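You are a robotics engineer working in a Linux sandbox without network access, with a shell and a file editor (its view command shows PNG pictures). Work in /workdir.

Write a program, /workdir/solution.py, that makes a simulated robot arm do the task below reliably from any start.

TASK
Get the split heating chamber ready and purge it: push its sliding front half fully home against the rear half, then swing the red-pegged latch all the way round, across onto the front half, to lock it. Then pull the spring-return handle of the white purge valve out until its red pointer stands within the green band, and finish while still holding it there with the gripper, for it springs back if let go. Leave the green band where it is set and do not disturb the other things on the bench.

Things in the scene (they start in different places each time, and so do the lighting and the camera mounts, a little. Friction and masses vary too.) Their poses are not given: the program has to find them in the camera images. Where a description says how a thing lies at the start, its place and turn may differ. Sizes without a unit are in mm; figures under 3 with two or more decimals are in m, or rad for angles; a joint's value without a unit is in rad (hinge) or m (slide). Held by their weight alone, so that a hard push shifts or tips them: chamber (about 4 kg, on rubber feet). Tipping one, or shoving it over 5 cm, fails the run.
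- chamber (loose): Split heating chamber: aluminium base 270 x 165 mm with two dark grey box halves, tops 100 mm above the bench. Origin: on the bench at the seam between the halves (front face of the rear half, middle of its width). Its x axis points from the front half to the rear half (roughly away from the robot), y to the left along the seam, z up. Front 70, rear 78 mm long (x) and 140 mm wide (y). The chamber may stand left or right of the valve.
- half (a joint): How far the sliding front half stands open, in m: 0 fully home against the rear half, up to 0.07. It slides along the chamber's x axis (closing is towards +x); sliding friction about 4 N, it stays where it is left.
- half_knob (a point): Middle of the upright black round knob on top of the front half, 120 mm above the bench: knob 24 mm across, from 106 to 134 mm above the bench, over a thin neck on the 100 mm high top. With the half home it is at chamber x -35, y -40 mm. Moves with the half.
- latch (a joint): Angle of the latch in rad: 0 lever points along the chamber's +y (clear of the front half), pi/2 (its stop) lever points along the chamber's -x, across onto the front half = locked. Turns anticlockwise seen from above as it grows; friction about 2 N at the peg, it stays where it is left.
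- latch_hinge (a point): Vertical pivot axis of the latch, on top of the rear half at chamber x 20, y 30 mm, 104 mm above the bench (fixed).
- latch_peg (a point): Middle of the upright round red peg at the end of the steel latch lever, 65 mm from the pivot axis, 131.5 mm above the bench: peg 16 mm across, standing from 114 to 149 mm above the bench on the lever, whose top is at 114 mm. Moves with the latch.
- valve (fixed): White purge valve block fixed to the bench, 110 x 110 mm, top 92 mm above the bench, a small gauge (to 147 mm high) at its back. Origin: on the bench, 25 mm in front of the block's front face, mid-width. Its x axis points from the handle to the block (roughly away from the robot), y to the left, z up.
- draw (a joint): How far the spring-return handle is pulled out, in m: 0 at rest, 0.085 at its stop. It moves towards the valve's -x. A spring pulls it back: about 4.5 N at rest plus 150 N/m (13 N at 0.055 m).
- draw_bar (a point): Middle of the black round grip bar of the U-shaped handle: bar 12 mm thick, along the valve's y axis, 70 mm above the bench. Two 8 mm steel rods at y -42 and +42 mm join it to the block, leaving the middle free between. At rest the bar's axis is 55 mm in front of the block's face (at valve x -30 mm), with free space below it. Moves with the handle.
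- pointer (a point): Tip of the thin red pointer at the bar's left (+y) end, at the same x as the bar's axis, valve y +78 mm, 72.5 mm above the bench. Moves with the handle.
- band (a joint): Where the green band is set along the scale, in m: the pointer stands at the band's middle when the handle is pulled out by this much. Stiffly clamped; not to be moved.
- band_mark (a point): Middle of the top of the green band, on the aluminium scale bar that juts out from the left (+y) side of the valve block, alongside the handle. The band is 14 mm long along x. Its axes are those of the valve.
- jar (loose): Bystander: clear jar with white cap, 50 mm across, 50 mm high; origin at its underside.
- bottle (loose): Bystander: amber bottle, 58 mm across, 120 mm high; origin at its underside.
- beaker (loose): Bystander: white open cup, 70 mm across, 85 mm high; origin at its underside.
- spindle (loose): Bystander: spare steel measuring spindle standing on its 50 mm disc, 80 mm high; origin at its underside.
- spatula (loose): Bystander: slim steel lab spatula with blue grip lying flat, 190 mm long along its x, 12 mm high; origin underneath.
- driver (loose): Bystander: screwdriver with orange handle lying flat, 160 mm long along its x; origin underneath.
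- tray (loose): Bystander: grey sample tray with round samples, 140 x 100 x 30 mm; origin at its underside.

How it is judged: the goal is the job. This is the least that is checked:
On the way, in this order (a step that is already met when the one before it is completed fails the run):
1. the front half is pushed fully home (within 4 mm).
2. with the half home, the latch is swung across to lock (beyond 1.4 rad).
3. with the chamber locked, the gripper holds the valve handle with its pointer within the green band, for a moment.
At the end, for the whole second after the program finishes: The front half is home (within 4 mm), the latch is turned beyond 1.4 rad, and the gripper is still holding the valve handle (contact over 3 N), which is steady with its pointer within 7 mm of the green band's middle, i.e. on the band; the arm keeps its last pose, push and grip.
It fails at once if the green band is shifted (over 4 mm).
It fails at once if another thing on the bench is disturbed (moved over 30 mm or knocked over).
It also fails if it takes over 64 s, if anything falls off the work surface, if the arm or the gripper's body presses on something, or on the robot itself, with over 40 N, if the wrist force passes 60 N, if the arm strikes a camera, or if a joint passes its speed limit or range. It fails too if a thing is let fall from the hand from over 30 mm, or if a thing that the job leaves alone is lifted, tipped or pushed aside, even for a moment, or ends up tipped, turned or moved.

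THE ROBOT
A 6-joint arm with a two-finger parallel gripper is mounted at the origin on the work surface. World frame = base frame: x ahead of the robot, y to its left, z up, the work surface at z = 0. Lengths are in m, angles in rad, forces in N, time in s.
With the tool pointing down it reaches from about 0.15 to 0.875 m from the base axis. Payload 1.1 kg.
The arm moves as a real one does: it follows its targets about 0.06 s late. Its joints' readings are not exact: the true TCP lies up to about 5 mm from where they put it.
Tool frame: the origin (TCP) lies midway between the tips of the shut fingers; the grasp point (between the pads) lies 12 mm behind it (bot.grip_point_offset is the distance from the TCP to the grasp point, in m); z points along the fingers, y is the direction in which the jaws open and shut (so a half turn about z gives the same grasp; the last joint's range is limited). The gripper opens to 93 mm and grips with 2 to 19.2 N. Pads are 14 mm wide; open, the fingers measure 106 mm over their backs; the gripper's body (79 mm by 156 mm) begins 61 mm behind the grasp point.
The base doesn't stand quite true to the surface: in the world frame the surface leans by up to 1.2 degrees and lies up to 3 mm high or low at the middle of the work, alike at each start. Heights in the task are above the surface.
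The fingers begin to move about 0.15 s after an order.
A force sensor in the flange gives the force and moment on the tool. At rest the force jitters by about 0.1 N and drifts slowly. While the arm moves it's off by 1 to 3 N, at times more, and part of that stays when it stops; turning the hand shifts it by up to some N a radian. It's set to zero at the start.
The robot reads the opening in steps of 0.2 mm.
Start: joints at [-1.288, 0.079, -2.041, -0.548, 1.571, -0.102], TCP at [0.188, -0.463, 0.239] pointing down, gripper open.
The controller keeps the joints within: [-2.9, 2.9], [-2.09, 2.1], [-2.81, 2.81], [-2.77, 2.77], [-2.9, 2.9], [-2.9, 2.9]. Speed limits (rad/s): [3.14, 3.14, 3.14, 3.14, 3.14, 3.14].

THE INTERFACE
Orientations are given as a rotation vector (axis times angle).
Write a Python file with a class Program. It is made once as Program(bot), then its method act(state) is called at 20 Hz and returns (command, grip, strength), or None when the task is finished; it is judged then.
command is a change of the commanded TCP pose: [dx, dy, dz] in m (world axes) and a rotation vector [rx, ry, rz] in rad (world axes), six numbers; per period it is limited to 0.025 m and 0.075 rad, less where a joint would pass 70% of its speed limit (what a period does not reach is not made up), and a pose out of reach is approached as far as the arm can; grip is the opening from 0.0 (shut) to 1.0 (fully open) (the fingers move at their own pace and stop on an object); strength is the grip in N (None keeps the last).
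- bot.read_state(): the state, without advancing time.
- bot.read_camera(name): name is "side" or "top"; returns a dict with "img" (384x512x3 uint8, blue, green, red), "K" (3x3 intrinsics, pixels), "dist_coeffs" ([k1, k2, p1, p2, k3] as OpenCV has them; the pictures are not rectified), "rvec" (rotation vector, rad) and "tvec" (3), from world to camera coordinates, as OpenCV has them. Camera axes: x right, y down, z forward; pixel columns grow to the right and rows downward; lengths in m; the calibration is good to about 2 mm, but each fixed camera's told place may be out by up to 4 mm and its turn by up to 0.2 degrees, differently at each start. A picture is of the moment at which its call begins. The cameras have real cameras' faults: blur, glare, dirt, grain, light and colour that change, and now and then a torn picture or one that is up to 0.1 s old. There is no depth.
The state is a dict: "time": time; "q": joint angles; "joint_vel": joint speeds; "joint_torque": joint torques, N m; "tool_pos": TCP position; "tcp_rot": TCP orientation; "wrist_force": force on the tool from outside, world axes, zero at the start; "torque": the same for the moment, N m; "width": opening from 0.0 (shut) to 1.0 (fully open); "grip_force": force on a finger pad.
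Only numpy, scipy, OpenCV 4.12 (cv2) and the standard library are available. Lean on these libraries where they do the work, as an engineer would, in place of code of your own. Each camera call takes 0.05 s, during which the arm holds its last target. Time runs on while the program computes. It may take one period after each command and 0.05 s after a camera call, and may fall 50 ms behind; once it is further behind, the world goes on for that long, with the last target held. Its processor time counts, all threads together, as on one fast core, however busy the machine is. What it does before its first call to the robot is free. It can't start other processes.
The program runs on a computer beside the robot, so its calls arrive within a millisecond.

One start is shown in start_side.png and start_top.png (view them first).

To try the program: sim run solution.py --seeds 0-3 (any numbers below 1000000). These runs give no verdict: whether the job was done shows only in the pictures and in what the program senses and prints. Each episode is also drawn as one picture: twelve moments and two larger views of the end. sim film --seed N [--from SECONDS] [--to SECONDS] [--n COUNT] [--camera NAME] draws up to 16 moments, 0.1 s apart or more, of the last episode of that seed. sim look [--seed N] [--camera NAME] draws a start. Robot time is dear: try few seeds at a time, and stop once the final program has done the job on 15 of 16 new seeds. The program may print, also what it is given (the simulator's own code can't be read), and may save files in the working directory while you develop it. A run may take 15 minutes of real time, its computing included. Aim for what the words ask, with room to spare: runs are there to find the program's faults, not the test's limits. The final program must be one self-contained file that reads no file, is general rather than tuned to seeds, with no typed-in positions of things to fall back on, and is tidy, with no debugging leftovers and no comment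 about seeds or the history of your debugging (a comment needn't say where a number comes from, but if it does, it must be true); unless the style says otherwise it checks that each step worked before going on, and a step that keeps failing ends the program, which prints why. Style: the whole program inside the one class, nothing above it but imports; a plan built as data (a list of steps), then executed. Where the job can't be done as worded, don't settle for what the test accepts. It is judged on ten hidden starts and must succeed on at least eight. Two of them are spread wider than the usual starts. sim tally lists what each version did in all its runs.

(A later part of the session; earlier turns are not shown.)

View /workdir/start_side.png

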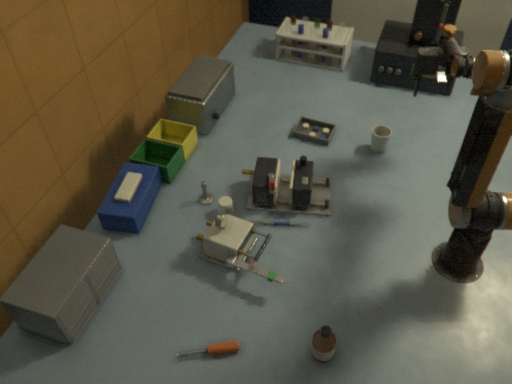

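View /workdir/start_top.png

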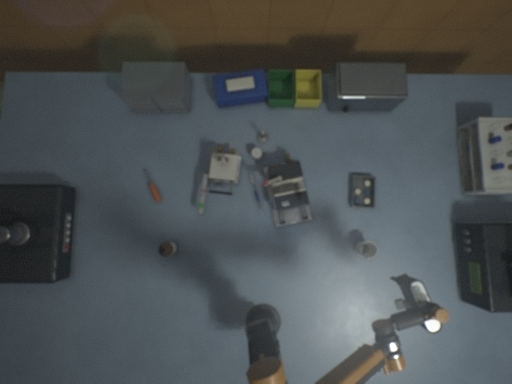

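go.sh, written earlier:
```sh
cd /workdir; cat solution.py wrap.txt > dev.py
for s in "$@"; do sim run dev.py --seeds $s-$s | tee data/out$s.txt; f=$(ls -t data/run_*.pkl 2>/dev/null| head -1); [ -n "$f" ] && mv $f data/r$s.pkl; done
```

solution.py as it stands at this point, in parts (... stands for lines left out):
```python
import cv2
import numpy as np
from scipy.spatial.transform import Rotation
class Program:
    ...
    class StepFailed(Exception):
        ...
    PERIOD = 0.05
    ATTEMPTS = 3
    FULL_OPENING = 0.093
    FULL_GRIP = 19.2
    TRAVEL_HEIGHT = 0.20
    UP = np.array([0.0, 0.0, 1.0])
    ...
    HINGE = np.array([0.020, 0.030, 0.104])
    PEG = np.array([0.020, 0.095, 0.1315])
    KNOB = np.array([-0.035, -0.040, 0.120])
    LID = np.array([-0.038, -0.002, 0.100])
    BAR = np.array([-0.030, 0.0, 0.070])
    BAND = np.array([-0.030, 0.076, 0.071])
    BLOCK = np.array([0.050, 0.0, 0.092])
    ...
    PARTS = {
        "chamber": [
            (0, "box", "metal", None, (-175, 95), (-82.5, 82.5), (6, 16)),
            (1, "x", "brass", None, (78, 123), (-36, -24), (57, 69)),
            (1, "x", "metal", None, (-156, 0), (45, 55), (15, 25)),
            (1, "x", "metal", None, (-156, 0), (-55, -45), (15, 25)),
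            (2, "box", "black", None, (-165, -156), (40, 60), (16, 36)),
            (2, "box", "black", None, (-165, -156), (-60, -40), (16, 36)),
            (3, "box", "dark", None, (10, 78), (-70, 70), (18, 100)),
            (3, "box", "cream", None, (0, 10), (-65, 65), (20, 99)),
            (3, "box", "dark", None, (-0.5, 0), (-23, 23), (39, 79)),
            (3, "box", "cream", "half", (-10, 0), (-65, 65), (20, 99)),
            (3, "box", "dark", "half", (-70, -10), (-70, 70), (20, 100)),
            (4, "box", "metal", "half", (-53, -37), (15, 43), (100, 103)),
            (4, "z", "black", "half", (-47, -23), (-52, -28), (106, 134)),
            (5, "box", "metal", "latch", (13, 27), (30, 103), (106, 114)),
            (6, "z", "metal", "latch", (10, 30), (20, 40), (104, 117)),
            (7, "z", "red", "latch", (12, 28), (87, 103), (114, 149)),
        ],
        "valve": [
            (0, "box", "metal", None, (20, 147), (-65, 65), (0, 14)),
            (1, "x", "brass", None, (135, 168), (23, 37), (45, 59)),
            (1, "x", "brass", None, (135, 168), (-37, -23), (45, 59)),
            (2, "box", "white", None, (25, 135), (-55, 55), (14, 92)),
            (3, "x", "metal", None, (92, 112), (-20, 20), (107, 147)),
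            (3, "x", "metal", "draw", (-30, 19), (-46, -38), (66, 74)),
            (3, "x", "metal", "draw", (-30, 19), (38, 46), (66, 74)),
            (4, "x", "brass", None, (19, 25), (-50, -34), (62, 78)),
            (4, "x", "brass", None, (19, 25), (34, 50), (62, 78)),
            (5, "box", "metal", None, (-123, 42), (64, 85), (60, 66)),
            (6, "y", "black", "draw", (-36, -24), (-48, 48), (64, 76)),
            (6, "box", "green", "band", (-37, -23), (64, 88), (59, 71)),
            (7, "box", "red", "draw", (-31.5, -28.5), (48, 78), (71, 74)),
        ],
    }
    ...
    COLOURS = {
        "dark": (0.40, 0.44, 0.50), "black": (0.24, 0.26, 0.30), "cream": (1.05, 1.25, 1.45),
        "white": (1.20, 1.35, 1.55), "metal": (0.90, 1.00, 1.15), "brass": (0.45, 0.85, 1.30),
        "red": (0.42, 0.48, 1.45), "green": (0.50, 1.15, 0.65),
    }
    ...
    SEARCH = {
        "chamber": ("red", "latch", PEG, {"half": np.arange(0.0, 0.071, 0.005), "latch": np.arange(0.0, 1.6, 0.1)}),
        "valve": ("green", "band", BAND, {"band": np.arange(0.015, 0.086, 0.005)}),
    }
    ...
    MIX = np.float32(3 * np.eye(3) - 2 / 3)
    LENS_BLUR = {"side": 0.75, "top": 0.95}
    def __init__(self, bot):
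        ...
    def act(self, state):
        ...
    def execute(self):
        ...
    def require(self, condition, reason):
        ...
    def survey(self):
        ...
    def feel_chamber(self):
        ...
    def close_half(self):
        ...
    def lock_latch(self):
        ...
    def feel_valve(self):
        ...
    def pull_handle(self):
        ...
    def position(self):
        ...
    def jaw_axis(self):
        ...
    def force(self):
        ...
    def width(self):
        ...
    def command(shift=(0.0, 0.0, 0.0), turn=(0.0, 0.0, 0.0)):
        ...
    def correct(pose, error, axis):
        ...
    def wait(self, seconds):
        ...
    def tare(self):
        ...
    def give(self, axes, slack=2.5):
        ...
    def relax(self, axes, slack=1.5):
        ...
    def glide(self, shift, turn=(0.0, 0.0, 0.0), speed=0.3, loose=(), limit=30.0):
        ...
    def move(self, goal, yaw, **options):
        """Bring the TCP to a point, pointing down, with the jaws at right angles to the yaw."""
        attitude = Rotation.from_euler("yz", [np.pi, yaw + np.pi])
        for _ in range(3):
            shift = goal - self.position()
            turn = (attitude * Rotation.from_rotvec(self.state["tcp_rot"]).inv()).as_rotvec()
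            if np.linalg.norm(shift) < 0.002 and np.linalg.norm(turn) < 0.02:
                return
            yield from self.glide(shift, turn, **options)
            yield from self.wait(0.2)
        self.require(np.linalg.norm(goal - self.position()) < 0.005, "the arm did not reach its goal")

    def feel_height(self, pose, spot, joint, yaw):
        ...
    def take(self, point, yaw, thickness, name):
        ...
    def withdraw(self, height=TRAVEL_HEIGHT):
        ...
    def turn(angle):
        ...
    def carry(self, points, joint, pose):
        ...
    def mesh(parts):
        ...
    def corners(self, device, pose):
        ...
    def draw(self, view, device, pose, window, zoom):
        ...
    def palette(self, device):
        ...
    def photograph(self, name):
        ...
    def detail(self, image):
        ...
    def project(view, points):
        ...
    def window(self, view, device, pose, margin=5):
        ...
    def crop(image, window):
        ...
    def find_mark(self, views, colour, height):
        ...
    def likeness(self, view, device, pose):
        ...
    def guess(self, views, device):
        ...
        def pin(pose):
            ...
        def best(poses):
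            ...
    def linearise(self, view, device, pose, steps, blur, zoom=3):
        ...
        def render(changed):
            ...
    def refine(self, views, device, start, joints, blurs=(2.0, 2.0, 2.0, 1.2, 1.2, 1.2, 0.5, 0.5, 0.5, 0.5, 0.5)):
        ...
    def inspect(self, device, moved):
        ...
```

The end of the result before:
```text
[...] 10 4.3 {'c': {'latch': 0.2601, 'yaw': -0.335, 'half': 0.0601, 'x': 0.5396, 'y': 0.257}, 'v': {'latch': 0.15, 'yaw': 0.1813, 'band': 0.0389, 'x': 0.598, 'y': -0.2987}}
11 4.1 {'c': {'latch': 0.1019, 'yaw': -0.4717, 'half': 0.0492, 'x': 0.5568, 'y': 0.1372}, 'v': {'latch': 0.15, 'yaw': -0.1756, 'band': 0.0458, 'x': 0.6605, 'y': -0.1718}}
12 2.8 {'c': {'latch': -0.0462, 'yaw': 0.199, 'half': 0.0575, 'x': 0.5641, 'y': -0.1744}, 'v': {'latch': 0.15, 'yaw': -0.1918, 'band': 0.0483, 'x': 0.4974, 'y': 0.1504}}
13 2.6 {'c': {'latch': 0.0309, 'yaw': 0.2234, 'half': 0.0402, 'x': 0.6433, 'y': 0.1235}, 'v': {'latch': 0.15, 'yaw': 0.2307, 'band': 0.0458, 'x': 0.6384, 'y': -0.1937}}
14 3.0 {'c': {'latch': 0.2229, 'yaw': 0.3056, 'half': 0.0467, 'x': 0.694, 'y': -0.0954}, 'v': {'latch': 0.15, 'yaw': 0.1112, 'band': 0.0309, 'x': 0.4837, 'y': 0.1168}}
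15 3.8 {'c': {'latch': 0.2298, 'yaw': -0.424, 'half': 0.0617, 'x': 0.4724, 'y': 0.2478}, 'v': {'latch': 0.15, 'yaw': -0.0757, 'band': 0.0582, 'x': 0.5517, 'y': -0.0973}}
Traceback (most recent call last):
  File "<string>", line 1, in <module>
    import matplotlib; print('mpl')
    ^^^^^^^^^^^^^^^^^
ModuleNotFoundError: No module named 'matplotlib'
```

```bash
cd /workdir; python3 - <<'E'
s=open('solution.py').read()
s=s.replace('''        attitude = Rotation.from_euler("yz", [np.pi, yaw + np.pi])
        for _ in range(3):
            shift = goal - self.position()
            turn = (attitude * Rotation.from_rotvec(self.state["tcp_rot"]).inv()).as_rotvec()
''','''        # Of the two equal grasps, take the one that leaves the last joint room for the latch's quarter turn.
        lowest = np.arctan2(goal[1], goal[0]) - 2.5
        yaw = lowest + (yaw - lowest) % np.pi
        for _ in range(3):
            shift = goal - self.position()
            heading = self.state["q"][0] - self.state["q"][5]
            upright = Rotation.from_euler("xz", [np.pi, heading])
            turn = (upright * Rotation.from_rotvec(self.state["tcp_rot"]).inv()).as_rotvec() + (yaw - heading) * self.UP
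''')
open('solution.py','w').write(s)
E
cat > lg.py <<'E'
import pickle,sys,numpy as np
log,shots,poses,sp=pickle.load(open(f'data/r{sys.argv[1]}.pkl','rb'))
t0,t1,k=float(sys.argv[2]),float(sys.argv[3]),int(sys.argv[4])
np.set_printoptions(precision=1,suppress=True,floatmode='fixed',sign=' ')
for st,r,z,n in log[::k]:
    if t0<=st['time']<=t1 and r:
        a=poses['valve' if 'valve' in n or 'pull' in n else 'chamber']; c,s=np.cos(a['yaw']),np.sin(a['yaw']); R=np.array([[c,-s,0],[s,c,0],[0,0,1]])
        print('%.2f'%st['time'],1e3*(st['tool_pos']-[a['x'],a['y'],a['z']])@R,'F',(st['wrist_force']-z)@R,'c',1e3*r[0][:3]@R,'w %.1f g %.1f q6 %.2f'%(st['width']*93,st['grip_force'],st['q'][5]),n)
E
bash go.sh 0; ls pics
```

```text
seed 0: ran (39.79 s, 1.04 s of it while the program computed)
  peaks (forces smoothed over 0.04 s; joint_speed as a share of its limit): {'wrist_N': 15.21, 'joint_speed': 0.49}
  printed:
      1.4 survey {'c': {'latch': 0.2529, 'yaw': -0.1149, 'half': 0.0598, 'x': 0.5026, 'y': 0.2881, 'z': 0.0}, 'v': {'latch': 0.15, 'yaw': 0.1213, 'band': 0.0269, 'x': 0.5236, 'y': -0.0717, 'z': 0.0}}
          correct 1.4
     10.6 feel_chamber {'c': {'latch': 0.2529, 'yaw': -0.1149, 'half': 0.0598, 'x': 0.5024, 'y': 0.2867, 'z': 0.0009}}
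          seen {'latch': 0.2654, 'yaw': -0.1183, 'half': -0.0021, 'x': 0.5012, 'y': 0.2902, 'z': 0.0}
          correct 0.4
     18.2 close_half {'c': {'latch': 0.2529, 'yaw': -0.1149, 'half': -0.0021, 'x': 0.5028, 'y': 0.2866, 'z': 0.0009}}
          seen {'latch': 0.4998, 'yaw': -0.1004, 'half': -0.0025, 'x': 0.4972, 'y': 0.284, 'z': 0.0}
    Try 1 to swing the latch across failed: the latch stands at 0.50 rad.
    Try 2 to swing the latch across failed: the jaws did not close on the peg.
    Try 3 to swing the latch across failed: the jaws did not close on the peg.
    Stopping: could not swing the latch across.
    tag 5416968 t 38.2417
seed 0 drawn, picture: /workdir/pics/film_17_0.png
1 run
film_17_0.png
look_1.png
```

View /workdir/pics/film_17_0.png

```bash
cd /workdir; python3 lg.py 0 5 27 2; cat > sh.py <<'E'
import pickle,sys,cv2,numpy as np
from solution import Program
rows=[]
for sd in sys.argv[1:]:
    log,shots,poses,sp=pickle.load(open(f'data/r{sd}.pkl','rb'))
    p=Program(None); out=[]
    for i in range(10,len(shots),5):
        nm,n,c=shots[i]; dev='valve' if nm in('end','pull_handle') else 'chamber'
        u=p.project(c,p.carry(np.array([[-0.03,.03,.08]]),None,sp[dev]))[0].astype(int); h=36 if dev=='valve' else 55
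        a=np.mean([s[2]['img'] for s in shots[i:i+5]],0)[u[1]-h:u[1]+h,u[0]-h:u[0]+h]
        out.append(cv2.resize(((a/a.max())**.8*255).astype(np.uint8),(480,480),interpolation=cv2.INTER_CUBIC))
    rows.append(np.hstack((out+[out[0]*0]*4)[:4]))
cv2.imwrite('v.png',np.vstack(rows))
E
python3 sh.py 0
```

View /workdir/v.png

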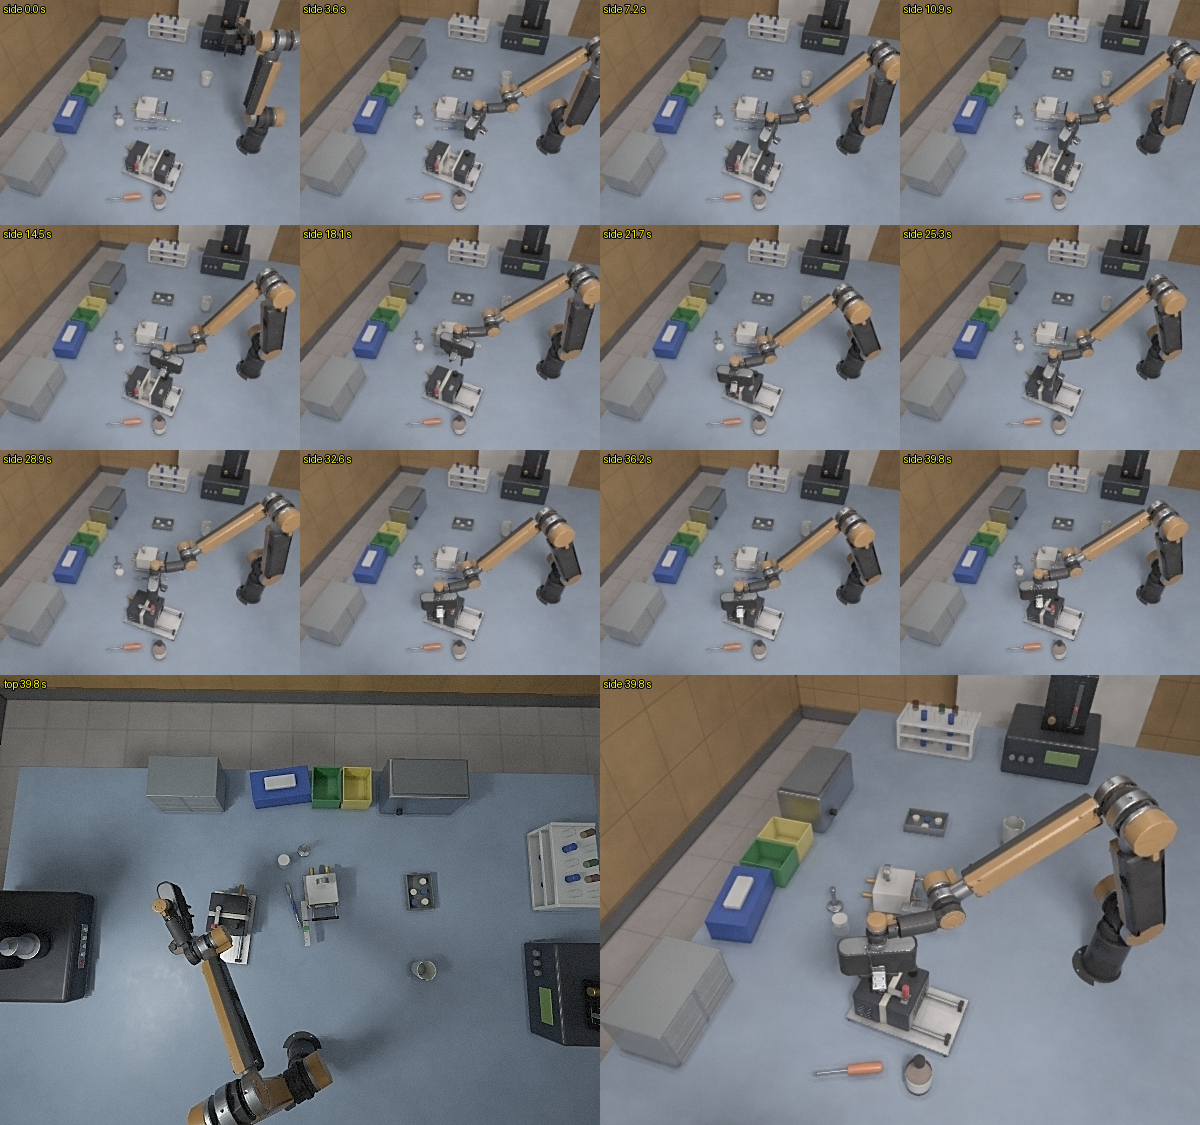

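```text
5.07 [-97.8  -0.5 112.2] F [-6.5 -3.1 -0.1] c [ 0.0  0.0  0.0] w 0.5 g 0.0 q6 0.65 feel_chamber/feel_height/move/wait
5.17 [-97.7  -0.4 112.5] F [-6.7 -3.8 -0.1] c [ 0.0  0.0  0.0] w 0.5 g 0.0 q6 0.65 feel_chamber/feel_height/tare
5.27 [-97.7  -0.4 112.9] F [-6.2 -3.4  0.1] c [ 0.0  0.0  0.0] w 0.5 g 0.0 q6 0.65 feel_chamber/feel_height/tare
5.37 [-97.6  -0.3 113.0] F [ 0.4  0.3 -0.1] c [ 0.0  0.0 -0.8] w 0.5 g 0.0 q6 0.65 feel_chamber/feel_height
5.47 [-97.4  -0.2 112.8] F [-0.2  0.3  0.1] c [ 0.0  0.0 -0.8] w 0.5 g 0.0 q6 0.65 feel_chamber/feel_height
5.57 [-97.5  -0.3 111.1] F [-0.2 -0.2  0.1] c [ 0.0  0.0 -0.8] w 0.5 g 0.0 q6 0.65 feel_chamber/feel_height
5.67 [-97.7  -0.4 109.1] F [ 0.4  0.3  0.5] c [ 0.0  0.0 -0.8] w 0.5 g 0.0 q6 0.65 feel_chamber/feel_height
5.77 [-97.8  -0.4 107.3] F [ 0.4  0.2 -0.2] c [ 0.0  0.0 -0.8] w 0.5 g 0.0 q6 0.65 feel_chamber/feel_height
5.87 [-97.8  -0.4 105.6] F [ 0.3  0.3  0.2] c [ 0.0  0.0 -0.8] w 0.5 g 0.0 q6 0.65 feel_chamber/feel_height
5.97 [-97.8  -0.5 104.0] F [ 0.5 -0.0  0.6] c [ 0.0  0.0 -0.8] w 0.5 g 0.0 q6 0.65 feel_chamber/feel_height
6.07 [-97.8  -0.5 102.5] F [ 0.1  0.7  0.4] c [ 0.0  0.0 -0.8] w 0.5 g 0.0 q6 0.65 feel_chamber/feel_height
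6.17 [-97.8  -0.5 101.0] F [-0.3  0.4  0.3] c [ 0.0  0.0 -0.8] w 0.5 g 0.0 q6 0.65 feel_chamber/feel_height
6.27 [-97.5  -0.4 100.0] F [-3.6 -4.8  9.3] c [ 0.0  0.0  1.6] w 0.5 g 4.7 q6 0.65 feel_chamber/feel_height/glide
6.37 [-97.6  -0.5 100.2] F [ 1.0  0.4  0.2] c [ 0.0  0.0  6.9] w 0.5 g 0.2 q6 0.65 feel_chamber/feel_height/glide
6.47 [-99.9  -2.0 107.6] F [-0.9 -0.3 -1.2] c [ 0.0  0.0  9.0] w 0.5 g 0.0 q6 0.65 feel_chamber/feel_height/glide
6.57 [-99.2  -1.5 125.8] F [-0.8 -1.0 -0.8] c [ 0.0  0.0  6.9] w 0.5 g 0.0 q6 0.65 feel_chamber/feel_height/glide
6.67 [-98.4  -0.9 142.9] F [ 1.1  0.2  0.1] c [ 0.0  0.0  1.6] w 0.5 g 0.0 q6 0.65 feel_chamber/feel_height/glide
6.77 [-97.9  -0.6 150.5] F [-0.1 -0.0  0.2] c [ 0.0  0.0  0.0] w 0.5 g 0.0 q6 0.65 feel_chamber/feel_height/wait
6.87 [-98.2  -0.8 150.4] F [-0.5  0.6 -0.6] c [ 0.3 -4.1  0.0] w 0.5 g 0.0 q6 0.65 feel_chamber/take/move/glide
6.97 [-97.8  -5.5 149.6] F [-0.3  1.0 -0.3] c [ 0.6 -7.3  0.0] w 0.5 g 0.0 q6 0.64 feel_chamber/take/move/glide
7.07 [-96.9 -19.1 149.5] F [-0.3  0.5  0.2] c [ 0.5 -6.1  0.0] w 18.8 g 0.0 q6 0.61 feel_chamber/take/move/glide
7.17 [-95.4 -33.1 150.3] F [ 0.2  0.9  1.0] c [ 0.1 -1.4  0.0] w 46.2 g 0.0 q6 0.59 feel_chamber/take/move/glide
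7.27 [-94.5 -39.2 150.9] F [-0.3  0.2 -0.5] c [ 0.0  0.0  0.0] w 54.9 g 0.0 q6 0.58 feel_chamber/take/move/wait
7.37 [-94.4 -39.3 151.0] F [ 0.1  0.7 -0.6] c [ 0.0  0.0  0.0] w 55.8 g 0.0 q6 0.58 feel_chamber/take/move/wait
7.47 [-94.6 -39.1 151.0] F [ 0.3  0.1 -0.4] c [ 0.0  0.0  0.0] w 56.0 g 0.0 q6 0.58 feel_chamber/take/tare
7.57 [-94.8 -38.8 151.0] F [ 0.5  0.5 -0.3] c [ 0.0  0.0  0.0] w 56.0 g 0.0 q6 0.58 feel_chamber/take/tare
7.67 [-94.8 -38.6 151.0] F [-0.2  0.1 -0.5] c [-0.0  0.0 -2.7] w 56.0 g 0.0 q6 0.58 feel_chamber/take/move/glide
7.77 [-93.9 -37.8 148.7] F [-0.2  0.2  1.0] c [-0.0  0.0 -5.4] w 56.0 g 0.0 q6 0.58 feel_chamber/take/move/glide
7.87 [-94.2 -37.8 138.8] F [-0.1 -0.0  1.1] c [-0.0  0.0 -5.9] w 56.0 g 0.0 q6 0.58 feel_chamber/take/move/glide
7.97 [-94.8 -38.1 126.0] F [-0.5 -0.2  0.3] c [-0.0  0.0 -4.3] w 56.0 g 0.0 q6 0.58 feel_chamber/take/move/glide
8.07 [-95.2 -38.4 115.5] F [-0.8  0.4 -0.1] c [-0.0  0.0 -0.9] w 56.0 g 0.0 q6 0.58 feel_chamber/take/move/glide
8.17 [-95.5 -38.5 111.2] F [-0.7 -0.2 -0.1] c [ 0.0  0.0  0.0] w 56.0 g 0.0 q6 0.58 feel_chamber/take/move/wait
8.27 [-95.3 -38.4 111.3] F [-0.5  0.1  0.6] c [ 0.0  0.0  0.0] w 56.0 g 0.0 q6 0.58 feel_chamber/take/move/wait
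8.37 [-95.3 -38.3 111.5] F [-0.4 -0.5  0.2] c [ 0.0  0.0  0.0] w 56.0 g 0.0 q6 0.58 feel_chamber/take/tare
8.47 [-95.3 -38.3 111.8] F [-0.7 -0.3  0.6] c [ 0.0  0.0  0.0] w 56.0 g 0.0 q6 0.58 feel_chamber/take/tare
8.57 [-95.2 -38.3 112.0] F [ 0.3  0.2 -0.0] c [ 0.0  0.0  0.0] w 56.0 g 0.0 q6 0.58 feel_chamber/take
8.67 [-95.2 -38.2 112.1] F [ 0.1 -0.3 -0.2] c [ 0.0  0.0  0.0] w 56.0 g 0.0 q6 0.58 feel_chamber/take
8.77 [-95.2 -38.3 112.2] F [ 0.2  0.0 -0.3] c [ 0.0  0.0  0.0] w 37.6 g 0.0 q6 0.58 feel_chamber/take
8.87 [-94.6 -40.0 112.0] F [ 1.8 -5.9  0.1] c [ 0.0  0.0  0.0] w 23.6 g 19.2 q6 0.58 feel_chamber/take/wait
8.97 [-94.6 -40.0 112.0] F [ 1.5 -6.2  0.7] c [ 0.0  0.0  0.0] w 23.6 g 19.2 q6 0.58 feel_chamber/take/wait
9.07 [-94.6 -40.0 112.0] F [ 1.7 -6.2  0.4] c [ 0.0  0.0  0.0] w 23.6 g 19.2 q6 0.58 feel_chamber/take/wait
9.17 [-94.6 -40.0 112.0] F [ 1.5 -6.1  0.8] c [ 0.0 -0.4  0.0] w 23.6 g 19.2 q6 0.58 feel_chamber/take/relax
9.27 [-94.6 -40.0 112.1] F [ 4.3 -2.5 -2.4] c [ 0.0 -0.1  0.0] w 23.6 g 19.2 q6 0.58 feel_chamber/take/relax
9.37 [-94.7 -40.0 112.1] F [ 4.6 -2.4 -2.9] c [ 0.0 -0.1  0.0] w 23.6 g 19.2 q6 0.58 feel_chamber/take/relax
9.47 [-95.0 -40.0 112.1] F [ 4.2 -2.0 -3.0] c [ 0.0 -0.1  0.0] w 23.6 g 19.2 q6 0.58 feel_chamber/take/relax
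9.57 [-95.2 -40.0 112.1] F [ 4.3 -1.1 -3.4] c [ 0.0  0.0  0.0] w 23.6 g 19.2 q6 0.58 feel_chamber/withdraw/wait
9.67 [-95.3 -40.0 112.1] F [ 3.7 -1.1 -4.0] c [ 0.0  0.0  0.0] w 23.6 g 19.2 q6 0.58 feel_chamber/withdraw/wait
9.77 [-95.7 -39.1 112.4] F [-0.1 -0.5 -0.2] c [ 0.0  0.0  0.0] w 29.9 g 0.0 q6 0.58 feel_chamber/withdraw/wait
9.87 [-95.7 -39.0 112.6] F [ 0.1 -0.2 -0.6] c [ 0.0  0.0  0.0] w 45.1 g 0.0 q6 0.58 feel_chamber/withdraw/wait
9.97 [-95.7 -39.0 112.7] F [-0.0 -0.3 -0.6] c [ 0.0  0.0  0.0] w 47.4 g 0.0 q6 0.58 feel_chamber/withdraw/wait
10.07 [-95.7 -39.0 112.7] F [ 0.3 -0.4  0.1] c [ 0.0  0.0  1.3] w 47.6 g 0.0 q6 0.58 feel_chamber/withdraw/glide
10.17 [-96.2 -39.4 113.5] F [-0.1  0.5 -0.9] c [ 0.0  0.0  5.7] w 47.6 g 0.0 q6 0.58 feel_chamber/withdraw/glide
10.27 [-97.1 -40.3 121.3] F [-0.6 -0.1 -1.6] c [ 0.0  0.0  6.8] w 47.6 g 0.0 q6 0.58 feel_chamber/withdraw/glide
10.37 [-96.4 -39.8 135.8] F [ 0.2 -0.7 -0.7] c [ 0.0  0.0  3.8] w 47.6 g 0.0 q6 0.58 feel_chamber/withdraw/glide
10.47 [-95.6 -39.4 146.9] F [ 0.9  0.8  0.5] c [ 0.0  0.0  0.0] w 47.6 g 0.0 q6 0.58 feel_chamber/withdraw/wait
10.57 [-95.6 -39.6 148.8] F [-0.2 -0.5 -0.8] c [ 0.0  0.0  0.0] w 47.6 g 0.0 q6 0.58 feel_chamber/withdraw/wait
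10.67 [-95.6 -39.7 148.4] F [ 0.6  0.1 -0.1] c [ 0.0 -0.0  0.0] w 47.6 g 0.0 q6 0.58 close_half/take/move/glide
10.77 [-95.6 -40.0 147.8] F [-0.2  0.1  0.1] c [ 0.0 -0.0  0.0] w 47.6 g 0.0 q6 0.59 close_half/take/move/glide
10.87 [-95.6 -40.1 147.5] F [ 0.0  0.1 -0.3] c [ 0.0 -0.0  0.0] w 54.6 g 0.0 q6 0.63 close_half/take/move/glide
10.97 [-95.6 -40.2 147.4] F [ 0.9  1.0 -0.5] c [ 0.0 -0.0  0.0] w 55.8 g 0.0 q6 0.69 close_half/take/move/glide
11.07 [-95.5 -40.2 147.5] F [ 1.4  1.4 -0.8] c [ 0.0 -0.0  0.0] w 56.0 g 0.0 q6 0.77 close_half/take/move/glide
11.17 [-95.4 -40.2 147.5] F [ 0.3  1.9 -0.7] c [ 0.0 -0.0  0.0] w 56.0 g 0.0 q6 0.87 close_half/take/move/glide
11.27 [-95.4 -40.2 147.5] F [ 1.7  2.1  0.1] c [ 0.0 -0.0  0.0] w 56.0 g 0.0 q6 0.99 close_half/take/move/glide
11.37 [-95.4 -40.2 147.5] F [ 2.6  2.1 -0.2] c [ 0.0 -0.0  0.0] w 56.0 g 0.0 q6 1.12 close_half/take/move/glide
11.47 [-95.3 -40.3 147.5] F [ 3.5  2.6 -1.6] c [ 0.0 -0.0  0.0] w 56.0 g 0.0 q6 1.26 close_half/take/move/glide
11.57 [-95.3 -40.3 147.5] F [ 4.3  3.4 -0.4] c [ 0.0 -0.0  0.0] w 56.0 g 0.0 q6 1.40 close_half/take/move/glide
11.67 [-95.3 -40.4 147.5] F [ 5.6  2.4  0.2] c [ 0.0 -0.0  0.0] w 56.0 g 0.0 q6 1.54 close_half/take/move/glide
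11.77 [-95.2 -40.4 147.5] F [ 6.4  2.5 -0.2] c [ 0.0 -0.0  0.0] w 56.0 g 0.0 q6 1.67 close_half/take/move/glide
11.87 [-95.2 -40.5 147.5] F [ 6.3  2.5 -0.2] c [ 0.0 -0.0  0.0] w 56.0 g 0.0 q6 1.79 close_half/take/move/glide
11.97 [-95.1 -40.5 147.5] F [ 8.2  2.8 -0.8] c [ 0.0 -0.0  0.0] w 56.0 g 0.0 q6 1.90 close_half/take/move/glide
12.07 [-95.1 -40.6 147.5] F [ 9.3  2.4 -0.4] c [ 0.0 -0.0  0.0] w 56.0 g 0.0 q6 1.99 close_half/take/move/glide
12.17 [-95.1 -40.6 147.5] F [ 9.0  2.3 -0.9] c [ 0.0 -0.0  0.0] w 56.0 g 0.0 q6 2.07 close_half/take/move/glide
12.27 [-95.1 -40.6 147.5] F [ 8.9  2.2 -0.4] c [ 0.0 -0.0  0.0] w 56.0 g 0.0 q6 2.12 close_half/take/move/glide
12.37 [-95.0 -40.6 147.5] F [ 9.7  2.5 -0.2] c [ 0.0  0.0  0.0] w 56.0 g 0.0 q6 2.14 close_half/take/move/wait
12.47 [-94.9 -40.5 147.5] F [ 9.4  2.6 -0.1] c [ 0.0  0.0  0.0] w 56.0 g 0.0 q6 2.15 close_half/take/move/wait
12.57 [-94.9 -40.5 147.5] F [ 9.6  2.5 -0.4] c [ 0.0  0.0  0.0] w 56.0 g 0.0 q6 2.15 close_half/take/tare
12.67 [-94.9 -40.4 147.5] F [ 9.2  2.0 -0.1] c [ 0.0  0.0  0.0] w 56.0 g 0.0 q6 2.15 close_half/take/tare
12.77 [-94.8 -40.4 147.5] F [ 0.2 -0.1  0.2] c [-0.0  0.0 -1.1] w 56.0 g 0.0 q6 2.15 close_half/take/move/glide
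12.87 [-94.4 -40.1 146.9] F [-0.2 -0.3  0.7] c [-0.0  0.1 -4.7] w 56.0 g 0.0 q6 2.15 close_half/take/move/glide
12.97 [-93.5 -39.5 140.6] F [ 0.8 -0.4  1.7] c [-0.1  0.1 -6.1] w 56.0 g 0.0 q6 2.15 close_half/take/move/glide
13.07 [-94.0 -39.9 128.0] F [ 0.9  0.6  0.3] c [-0.0  0.1 -4.7] w 56.0 g 0.0 q6 2.15 close_half/take/move/glide
13.17 [-94.6 -40.2 116.5] F [-0.2  0.1  0.4] c [-0.0  0.0 -1.1] w 56.0 g 0.0 q6 2.15 close_half/take/move/glide
13.27 [-95.0 -40.6 111.5] F [-0.2 -0.1 -0.6] c [ 0.0  0.0  0.0] w 56.0 g 0.0 q6 2.15 close_half/take/move/wait
13.37 [-94.8 -40.4 111.6] F [-0.1 -0.2  0.4] c [ 0.0  0.0  0.0] w 56.0 g 0.0 q6 2.15 close_half/take/move/wait
13.47 [-94.8 -40.2 111.9] F [-0.2  0.1  0.1] c [ 0.0  0.0  0.0] w 56.0 g 0.0 q6 2.15 close_half/take/tare
13.57 [-94.9 -40.0 112.3] F [-0.5 -0.1  0.1] c [ 0.0  0.0  0.0] w 56.0 g 0.0 q6 2.15 close_half/take/tare
13.67 [-95.0 -39.9 112.5] F [ 0.5 -0.2 -0.2] c [ 0.0 -0.0 -0.0] w 56.0 g 0.0 q6 2.15 close_half/take
13.77 [-95.1 -40.0 112.5] F [ 0.2 -0.2  0.1] c [ 0.0  0.0  0.0] w 56.0 g 0.0 q6 2.15 close_half/take
13.87 [-95.1 -40.0 112.5] F [ 0.3 -0.3  0.0] c [ 0.0  0.0  0.0] w 37.6 g 0.0 q6 2.15 close_half/take
13.97 [-95.6 -39.9 112.3] F [ 1.1  0.8 -1.6] c [ 0.0  0.0  0.0] w 23.6 g 19.3 q6 2.15 close_half/take/wait
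14.07 [-95.6 -39.9 112.3] F [ 1.1  1.1 -1.7] c [ 0.0  0.0  0.0] w 23.6 g 19.3 q6 2.15 close_half/take/wait
14.17 [-95.6 -39.9 112.3] F [ 0.9  1.5 -1.6] c [ 0.0  0.0  0.0] w 23.6 g 19.3 q6 2.15 close_half/take/wait
14.27 [-95.6 -39.9 112.3] F [-1.0  0.2 -1.2] c [ 2.5 -0.0  0.0] w 23.6 g 19.3 q6 2.15 close_half
14.37 [-92.7 -39.9 112.2] F [-4.8 -1.3  1.0] c [ 2.5 -0.0  0.0] w 23.6 g 19.2 q6 2.14 close_half
14.47 [-87.0 -39.9 112.2] F [-3.9 -1.3  0.7] c [ 2.5 -0.0  0.0] w 23.6 g 19.3 q6 2.14 close_half
14.57 [-81.3 -39.9 112.1] F [-4.1 -1.2  0.0] c [ 2.5 -0.0  0.0] w 23.6 g 19.3 q6 2.13 close_half
14.67 [-76.0 -40.0 112.0] F [-4.2 -0.4 -0.9] c [ 2.5 -0.0  0.0] w 23.6 g 19.3 q6 2.13 close_half
14.77 [-70.9 -40.0 111.9] F [-4.0  0.5 -1.4] c [ 2.5 -0.0  0.0] w 23.6 g 19.2 q6 2.12 close_half
14.87 [-65.8 -40.0 111.8] F [-4.6  0.3 -3.5] c [ 2.5 -0.0 -0.1] w 23.6 g 19.2 q6 2.11 close_half
14.97 [-60.8 -40.0 111.7] F [-4.7  0.4 -3.0] c [ 2.5 -0.0 -0.0] w 23.6 g 19.2 q6 2.11 close_half
15.07 [-55.7 -40.1 111.7] F [-4.4  0.9 -3.7] c [ 1.8  0.0 -0.1] w 23.6 g 19.2 q6 2.10 close_half
15.17 [-51.4 -40.1 111.6] F [-4.6  1.0 -4.1] c [ 1.2 -0.0 -0.1] w 23.6 g 19.3 q6 2.10 close_half
15.27 [-48.6 -40.1 111.5] F [-3.8  0.6 -4.2] c [ 0.8  0.0 -0.1] w 23.6 g 19.3 q6 2.10 close_half
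15.37 [-46.7 -40.1 111.5] F [-4.0  0.5 -4.4] c [ 0.5 -0.0 -0.1] w 23.6 g 19.3 q6 2.10 close_half
15.47 [-45.5 -40.1 111.5] F [-3.9 -0.0 -3.8] c [ 0.5  0.0 -0.1] w 23.6 g 19.3 q6 2.09 close_half
15.57 [-44.4 -40.1 111.5] F [-3.7 -0.3 -3.4] c [ 0.5  0.0 -0.1] w 23.6 g 19.3 q6 2.09 close_half
15.67 [-43.3 -40.1 111.4] F [-3.5 -0.4 -3.3] c [ 0.5  0.0 -0.0] w 23.6 g 19.3 q6 2.09 close_half
15.77 [-42.3 -40.1 111.4] F [-3.5 -0.8 -2.4] c [ 0.5  0.0  0.0] w 23.6 g 19.3 q6 2.09 close_half
15.87 [-41.3 -40.1 111.4] F [-4.0 -0.4 -2.5] c [ 0.5  0.0  0.0] w 23.6 g 19.3 q6 2.09 close_half
15.97 [-40.3 -40.1 111.4] F [-3.8 -0.5 -2.4] c [ 0.5  0.0  0.0] w 23.6 g 19.3 q6 2.09 close_half
16.07 [-39.3 -40.1 111.4] F [-3.6 -1.3 -2.3] c [ 0.5  0.0  0.0] w 23.6 g 19.3 q6 2.09 close_half
16.17 [-38.3 -40.1 111.3] F [-3.9 -1.3 -1.9] c [ 0.5  0.0  0.0] w 23.6 g 19.3 q6 2.09 close_half
16.27 [-37.3 -40.1 111.3] F [-3.8 -1.8 -1.5] c [ 0.5  0.0  0.0] w 23.6 g 19.3 q6 2.09 close_half
16.37 [-36.3 -40.1 111.3] F [-4.0 -1.8 -1.4] c [ 0.5  0.0  0.0] w 23.6 g 19.3 q6 2.09 close_half
16.47 [-35.3 -40.1 111.3] F [-4.3 -1.6 -1.5] c [ 0.5  0.0  0.0] w 23.6 g 19.3 q6 2.09 close_half
16.57 [-34.9 -40.1 111.2] F [-10.1  -4.0   4.7] c [ 0.5 -0.1  0.1] w 23.6 g 19.3 q6 2.08 close_half
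16.67 [-34.9 -40.1 111.2] F [-12.7  -4.7   6.4] c [-0.8 -0.0  0.0] w 23.6 g 19.3 q6 2.08 close_half/relax
16.77 [-34.9 -40.1 111.2] F [-10.1  -3.5   4.5] c [-0.6  0.0  0.0] w 23.6 g 19.3 q6 2.08 close_half/relax
16.87 [-35.0 -40.1 111.3] F [-2.8 -0.4 -1.5] c [-0.2 -0.0  0.0] w 23.6 g 19.3 q6 2.08 close_half/relax
16.97 [-35.0 -40.2 111.3] F [ 0.7  0.9 -4.6] c [ 0.0  0.0  0.0] w 23.6 g 19.3 q6 2.09 close_half/withdraw/wait
17.07 [-35.1 -40.2 111.3] F [ 4.5  2.3 -7.3] c [ 0.0  0.0  0.0] w 23.6 g 19.3 q6 2.09 close_half/withdraw/wait
17.17 [-35.1 -40.2 111.9] F [ 0.2 -0.2 -0.0] c [ 0.0  0.0  0.0] w 29.9 g 0.0 q6 2.09 close_half/withdraw/wait
17.27 [-35.3 -39.9 112.7] F [ 0.4 -0.1 -0.4] c [ 0.0  0.0  0.0] w 45.1 g 0.0 q6 2.09 close_half/withdraw/wait
17.37 [-35.8 -39.9 112.5] F [ 0.3 -0.3 -0.5] c [ 0.0  0.0  0.0] w 47.4 g 0.0 q6 2.09 close_half/withdraw/wait
17.47 [-36.2 -39.9 112.2] F [ 0.6 -0.8 -0.3] c [ 0.0  0.0  1.5] w 47.6 g 0.0 q6 2.09 close_half/withdraw/glide
17.57 [-37.2 -40.4 112.9] F [ 0.3  0.8 -2.3] c [ 0.0  0.0  6.9] w 47.6 g 0.0 q6 2.09 close_half/withdraw/glide
17.67 [-38.6 -41.1 121.9] F [-0.5  0.2 -1.3] c [  0.0   0.0  10.5] w 47.6 g 0.0 q6 2.09 close_half/withdraw/glide
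17.77 [-38.2 -40.9 141.7] F [-0.2 -0.2 -1.5] c [  0.0   0.0  11.2] w 47.6 g 0.0 q6 2.09 close_half/withdraw/glide
17.87 [-37.6 -40.6 165.3] F [ 0.9  0.6 -0.3] c [ 0.0  0.0  9.0] w 47.6 g 0.0 q6 2.09 close_half/withdraw/glide
17.97 [-37.1 -40.3 185.9] F [ 0.2  0.8  1.1] c [ 0.0  0.0  4.3] w 47.6 g 0.0 q6 2.09 close_half/withdraw/glide
18.07 [-36.8 -40.1 198.1] F [ 0.1  0.8  1.0] c [ 0.0  0.0  0.0] w 47.6 g 0.0 q6 2.09 close_half/withdraw/wait
18.17 [-37.1 -40.2 199.5] F [ 0.3  0.2 -0.7] c [ 0.0  0.0  0.0] w 47.6 g 0.0 q6 2.09 close_half/withdraw/wait
18.60 [-37.2 -39.9 198.0] F [-0.3 -0.7  0.0] c [ 2.0  6.7  0.0] w 47.6 g 0.0 q6 2.09 lock_latch/take/move/glide
18.70 [-34.2 -31.5 198.8] F [ 0.7 -1.9 -0.6] c [  4.2  13.8   0.0] w 47.6 g 0.0 q6 2.08 lock_latch/take/move/glide
18.80 [-26.4  -7.5 199.4] F [-0.6  0.6  0.4] c [  5.3  17.2   0.0] w 47.8 g 0.0 q6 2.07 lock_latch/take/move/glide
18.90 [-16.4  26.0 199.0] F [-0.1  0.6 -0.4] c [  4.9  16.1   0.0] w 48.1 g 0.0 q6 2.04 lock_latch/take/move/glide
19.00 [ -6.6  59.8 198.2] F [-1.0 -0.8 -0.5] c [  3.2  10.6   0.0] w 48.1 g 0.0 q6 2.02 lock_latch/take/move/glide
19.10 [   0.5   84.8  197.2] F [-1.0  1.4  0.0] c [ 0.7  2.3  0.0] w 48.1 g 0.0 q6 1.99 lock_latch/take/move/glide
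19.20 [   3.1   94.3  196.4] F [-1.2  1.2 -0.0] c [ 0.0  0.0  0.0] w 48.1 g 0.0 q6 1.99 lock_latch/take/move/wait
19.30 [   3.1   94.3  196.8] F [-1.9  0.6 -0.2] c [ 0.0  0.0  0.0] w 48.1 g 0.0 q6 1.99 lock_latch/take/move/wait
19.40 [   3.5   94.0  197.9] F [-1.6 -0.0 -0.8] c [ 0.1 -0.3  0.5] w 48.1 g 0.0 q6 1.98 lock_latch/take/move/glide
19.50 [   3.8   93.2  198.8] F [-1.3  0.8 -0.3] c [ 0.1 -0.3  0.5] w 48.1 g 0.0 q6 1.98 lock_latch/take/move/glide
19.60 [   4.0   92.2  199.9] F [-0.7  1.1 -0.3] c [ 0.0  0.0  0.0] w 48.1 g 0.0 q6 1.98 lock_latch/take/move/wait
19.70 [   4.2   91.9  200.3] F [-0.9  1.0 -0.6] c [ 0.0  0.0  0.0] w 48.1 g 0.0 q6 1.98 lock_latch/take/move/wait
19.80 [   4.2   91.9  200.3] F [-1.0  1.5  0.0] c [ 0.0  0.0  0.0] w 48.1 g 0.0 q6 1.98 lock_latch/take/tare
19.90 [   4.2   91.9  200.3] F [-1.4  1.0 -0.2] c [ 0.0  0.0  0.0] w 48.1 g 0.0 q6 1.98 lock_latch/take/tare
20.00 [   4.2   91.9  200.3] F [ 0.2  0.1  0.0] c [-0.0  0.0 -0.5] w 48.1 g 0.0 q6 1.98 lock_latch/take/move/glide
20.10 [   4.3   92.0  200.3] F [ 0.0 -0.2  0.2] c [-0.0  0.0 -2.5] w 48.1 g 0.0 q6 1.98 lock_latch/take/move/glide
20.20 [   4.6   92.2  197.7] F [ 0.3 -0.6  0.9] c [-0.0  0.1 -4.2] w 48.1 g 0.0 q6 1.98 lock_latch/take/move/glide
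20.30 [   4.5   92.1  189.4] F [ 0.1 -0.0  0.8] c [-0.0  0.1 -5.5] w 48.1 g 0.0 q6 1.98 lock_latch/take/move/glide
20.40 [   4.4   92.0  178.0] F [-0.1 -0.3  0.6] c [-0.0  0.1 -6.1] w 48.1 g 0.0 q6 1.98 lock_latch/take/move/glide
20.50 [   4.3   91.9  165.4] F [-0.2 -0.7 -0.1] c [-0.0  0.1 -6.1] w 48.1 g 0.0 q6 1.98 lock_latch/take/move/glide
20.60 [   4.3   91.9  152.7] F [ 1.0 -0.4 -0.0] c [-0.0  0.1 -5.5] w 48.1 g 0.0 q6 1.98 lock_latch/take/move/glide
20.70 [   4.2   92.0  141.1] F [ 0.7 -0.2 -0.9] c [-0.0  0.1 -4.2] w 48.1 g 0.0 q6 1.98 lock_latch/take/move/glide
20.80 [   3.9   92.3  131.9] F [-0.0 -0.8 -0.1] c [-0.0  0.0 -2.5] w 48.1 g 0.0 q6 1.98 lock_latch/take/move/glide
20.90 [   3.8   92.5  126.1] F [ 0.1 -0.4 -0.8] c [-0.0  0.0 -0.5] w 48.1 g 0.0 q6 1.98 lock_latch/take/move/glide
21.00 [   3.7   92.7  124.2] F [-0.2 -0.5 -0.0] c [ 0.0  0.0  0.0] w 48.1 g 0.0 q6 1.98 lock_latch/take/move/wait
21.10 [   3.7   92.8  124.3] F [-0.1 -0.1  0.5] c [ 0.0  0.0  0.0] w 48.1 g 0.0 q6 1.98 lock_latch/take/move/wait
21.20 [   3.7   92.8  124.3] F [ 0.0 -0.1  0.1] c [ 0.0  0.0  0.0] w 48.1 g 0.0 q6 1.98 lock_latch/take/tare
21.30 [   3.7   92.9  124.3] F [ 0.1  0.1  0.1] c [ 0.0  0.0  0.0] w 48.1 g 0.0 q6 1.98 lock_latch/take/tare
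21.40 [   3.7   92.9  124.3] F [ 0.1  0.3  0.3] c [ 0.0  0.0  0.0] w 48.1 g 0.0 q6 1.98 lock_latch/take
21.50 [   3.7   92.9  124.3] F [-0.2  0.0  0.0] c [ 0.0  0.0  0.0] w 48.1 g 0.0 q6 1.98 lock_latch/take
21.60 [   3.7   92.9  124.3] F [ 0.3 -0.2  0.4] c [ 0.0  0.0  0.0] w 29.7 g 0.0 q6 1.98 lock_latch/take
21.70 [   3.5   92.9  124.3] F [-1.3 -1.2  1.0] c [ 0.0  0.0  0.0] w 15.4 g 19.2 q6 1.98 lock_latch/take/wait
21.80 [   3.5   92.9  124.3] F [-0.7 -0.9  0.6] c [ 0.0  0.0  0.0] w 15.4 g 19.2 q6 1.98 lock_latch/take/wait
21.90 [   3.5   92.9  124.3] F [-0.4 -0.4 -0.4] c [ 0.0  0.0  0.0] w 15.4 g 19.2 q6 1.98 lock_latch/take/wait
22.00 [   3.5   92.9  124.3] F [ 0.0 -0.0 -1.0] c [-0.6 -0.2  0.0] w 15.4 g 19.2 q6 1.98 lock_latch
22.10 [   2.7   92.7  124.4] F [ 0.9  0.4 -1.2] c [-1.3 -0.3  0.0] w 15.4 g 19.2 q6 1.97 lock_latch
22.20 [   0.5   92.0  124.4] F [ 0.9  0.7 -2.3] c [-1.9 -0.6  0.0] w 15.4 g 19.2 q6 1.94 lock_latch
22.30 [ -2.8  90.8 124.5] F [ 0.9  0.8 -1.7] c [-2.1 -0.8  0.0] w 15.4 g 19.2 q6 1.88 lock_latch
22.40 [ -6.9  89.1 124.5] F [-0.2 -0.0 -1.6] c [-2.1 -0.9  0.0] w 15.4 g 19.2 q6 1.82 lock_latch
22.50 [-10.9  87.0 124.6] F [-0.3 -1.0 -1.1] c [-2.0 -1.1  0.0] w 15.4 g 19.2 q6 1.75 lock_latch
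22.60 [-14.8  84.8 124.6] F [-1.6 -1.2 -0.6] c [-1.9 -1.2  0.0] w 15.4 g 19.2 q6 1.68 lock_latch
22.70 [-18.5  82.2 124.7] F [-0.8 -1.5 -0.7] c [-1.8 -1.3  0.0] w 15.4 g 19.2 q6 1.61 lock_latch
22.80 [-22.0  79.4 124.8] F [-1.2 -1.9 -1.2] c [-1.7 -1.5  0.0] w 15.4 g 19.2 q6 1.54 lock_latch
22.90 [-25.3  76.3 124.8] F [-0.8 -2.9 -0.7] c [-1.6 -1.6  0.0] w 15.4 g 19.2 q6 1.47 lock_latch
23.00 [-28.5  73.1 124.9] F [-0.5 -5.2 -0.9] c [-1.5 -1.7  0.0] w 15.4 g 19.2 q6 1.40 lock_latch
23.10 [-31.4  69.6 124.9] F [-0.4 -4.4 -0.9] c [-1.4 -1.8  0.0] w 15.4 g 19.1 q6 1.33 lock_latch
23.20 [-34.0  66.0 125.0] F [-0.8 -5.4 -0.9] c [-1.3 -1.9  0.0] w 15.4 g 19.1 q6 1.26 lock_latch
23.30 [-36.4  62.3 125.1] F [ 1.3 -4.5 -1.6] c [-1.1 -2.0  0.0] w 15.4 g 19.2 q6 1.19 lock_latch
23.40 [-38.5  58.4 125.1] F [ 1.1 -4.8 -2.1] c [-1.0 -2.1  0.0] w 15.4 g 19.1 q6 1.11 lock_latch
23.50 [-40.4  54.3 125.2] F [ 1.0 -3.1 -4.1] c [-0.8 -2.1 -0.1] w 15.4 g 19.2 q6 1.04 lock_latch
23.60 [-41.9  50.3 125.2] F [ 2.4 -4.0 -3.4] c [-0.6 -2.1 -0.1] w 15.4 g 19.2 q6 0.97 lock_latch
23.70 [-43.2  46.1 125.3] F [ 0.4 -4.5 -2.9] c [-0.4 -1.5 -0.0] w 15.4 g 19.2 q6 0.89 lock_latch
23.80 [-44.0  42.9 125.3] F [ 2.3 -3.0 -4.4] c [-0.2 -1.0 -0.1] w 15.4 g 19.2 q6 0.84 lock_latch
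23.90 [-44.5  40.8 125.3] F [ 1.2 -3.5 -3.4] c [-0.1 -0.7 -0.1] w 15.4 g 19.2 q6 0.80 lock_latch
24.00 [-44.7  39.3 125.3] F [ 0.2 -4.5 -3.0] c [-0.1 -0.5 -0.0] w 15.4 g 19.2 q6 0.77 lock_latch
24.10 [-44.9  38.2 125.3] F [ 0.6 -4.4 -2.6] c [-0.1 -0.5 -0.0] w 15.4 g 19.2 q6 0.75 lock_latch
24.20 [-45.0  37.5 125.3] F [ 1.0 -3.7 -2.8] c [-0.1 -0.5 -0.0] w 15.4 g 19.2 q6 0.74 lock_latch
24.30 [-45.1  36.6 125.3] F [ 0.9 -4.0 -3.0] c [-0.0 -0.5 -0.0] w 15.4 g 19.2 q6 0.72 lock_latch
24.40 [-45.2  35.7 125.3] F [ 0.3 -4.0 -2.8] c [-0.0 -0.5 -0.0] w 15.4 g 19.2 q6 0.70 lock_latch
24.50 [-45.3  34.7 125.3] F [-0.0 -4.3 -2.8] c [-0.0 -0.5 -0.0] w 15.4 g 19.2 q6 0.69 lock_latch
24.60 [-45.4  33.8 125.3] F [ 0.2 -3.6 -2.2] c [-0.0 -0.5  0.0] w 15.4 g 19.2 q6 0.67 lock_latch
24.70 [-45.5  32.8 125.3] F [-0.5 -3.9 -2.9] c [-0.0 -0.5 -0.0] w 15.4 g 19.2 q6 0.65 lock_latch
24.80 [-45.5  31.9 125.3] F [-0.4 -3.4 -2.3] c [-0.0 -0.5  0.0] w 15.4 g 19.2 q6 0.64 lock_latch
24.90 [-45.6  31.2 125.3] F [ 0.1 -3.3 -3.1] c [-0.0 -0.5 -0.0] w 15.4 g 19.2 q6 0.62 lock_latch
25.00 [-45.6  30.3 125.3] F [-0.5 -3.8 -2.7] c [-0.0 -0.5 -0.0] w 15.4 g 19.2 q6 0.61 lock_latch
25.10 [-45.7  29.5 125.4] F [ 1.0 -1.7 -4.7] c [ 0.0 -0.5 -0.1] w 15.4 g 19.2 q6 0.59 lock_latch
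25.20 [-45.8  29.4 125.4] F [ 1.9  1.2 -5.3] c [ 0.0 -0.5 -0.2] w 15.4 g 19.2 q6 0.57 lock_latch
25.30 [-45.9  29.3 125.4] F [ 2.0  3.2 -5.6] c [ 0.0 -0.5 -0.2] w 15.4 g 19.2 q6 0.56 lock_latch
25.40 [-46.0  29.2 125.4] F [ 1.3  4.6 -4.7] c [ 0.0 -0.5 -0.1] w 15.4 g 19.2 q6 0.54 lock_latch
25.50 [-46.2  28.9 125.4] F [-0.1  5.7 -4.1] c [ 0.0 -0.5 -0.1] w 15.4 g 19.2 q6 0.52 lock_latch
25.60 [-46.5  28.4 125.4] F [-0.6  5.8 -3.8] c [ 0.0 -0.5 -0.1] w 15.4 g 19.2 q6 0.51 lock_latch
25.70 [-46.7  27.9 125.4] F [-2.3  6.3 -2.4] c [ 0.0 -0.5  0.0] w 15.4 g 19.2 q6 0.49 lock_latch
25.80 [-46.9  27.4 125.4] F [-2.3  7.5 -3.4] c [ 0.0 -0.5 -0.1] w 15.4 g 19.2 q6 0.47 lock_latch
25.90 [-47.2  26.7 125.4] F [-3.2  8.2 -2.6] c [ 0.0 -0.5 -0.0] w 15.4 g 19.2 q6 0.46 lock_latch
26.00 [-47.4  26.0 125.4] F [-3.8  8.1 -1.9] c [-0.0 -0.5  0.0] w 15.4 g 19.2 q6 0.44 lock_latch
26.10 [-47.6  25.3 125.4] F [-4.4  7.9 -1.3] c [-0.0 -0.5  0.0] w 15.4 g 19.2 q6 0.43 lock_latch
26.20 [-47.8  24.4 125.4] F [-5.4  7.6 -2.5] c [-0.1 -0.5 -0.0] w 15.4 g 19.2 q6 0.41 lock_latch
26.30 [-48.0  23.5 125.4] F [-4.8  8.3 -2.8] c [-0.0 -0.5 -0.0] w 15.4 g 19.2 q6 0.39 lock_latch
26.40 [-48.2  22.7 125.5] F [-5.1  8.0 -2.0] c [-0.0 -0.5  0.0] w 15.4 g 19.2 q6 0.38 lock_latch
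26.50 [-48.4  21.8 125.5] F [-5.6  8.5 -1.6] c [-0.3  0.5  0.0] w 15.4 g 19.2 q6 0.36 lock_latch/relax
26.60 [-48.5  21.3 125.5] F [-5.0  7.3 -2.2] c [-0.3  0.4  0.0] w 15.4 g 19.2 q6 0.35 lock_latch/relax
26.70 [-48.5  21.4 125.5] F [-3.9  7.2 -2.5] c [-0.2  0.4  0.0] w 15.4 g 19.2 q6 0.35 lock_latch/relax
26.80 [-48.6  21.4 125.5] F [-2.0  5.7 -3.4] c [-0.1  0.3  0.0] w 15.4 g 19.2 q6 0.36 lock_latch/relax
26.90 [-48.6  21.4 125.5] F [-0.8  5.0 -3.8] c [-0.0  0.3  0.0] w 15.4 g 19.2 q6 0.36 lock_latch/relax
27.00 [-48.6  21.4 125.5] F [-0.8  4.4 -4.8] c [-0.0  0.3  0.0] w 15.4 g 19.2 q6 0.36 lock_latch/relax
```

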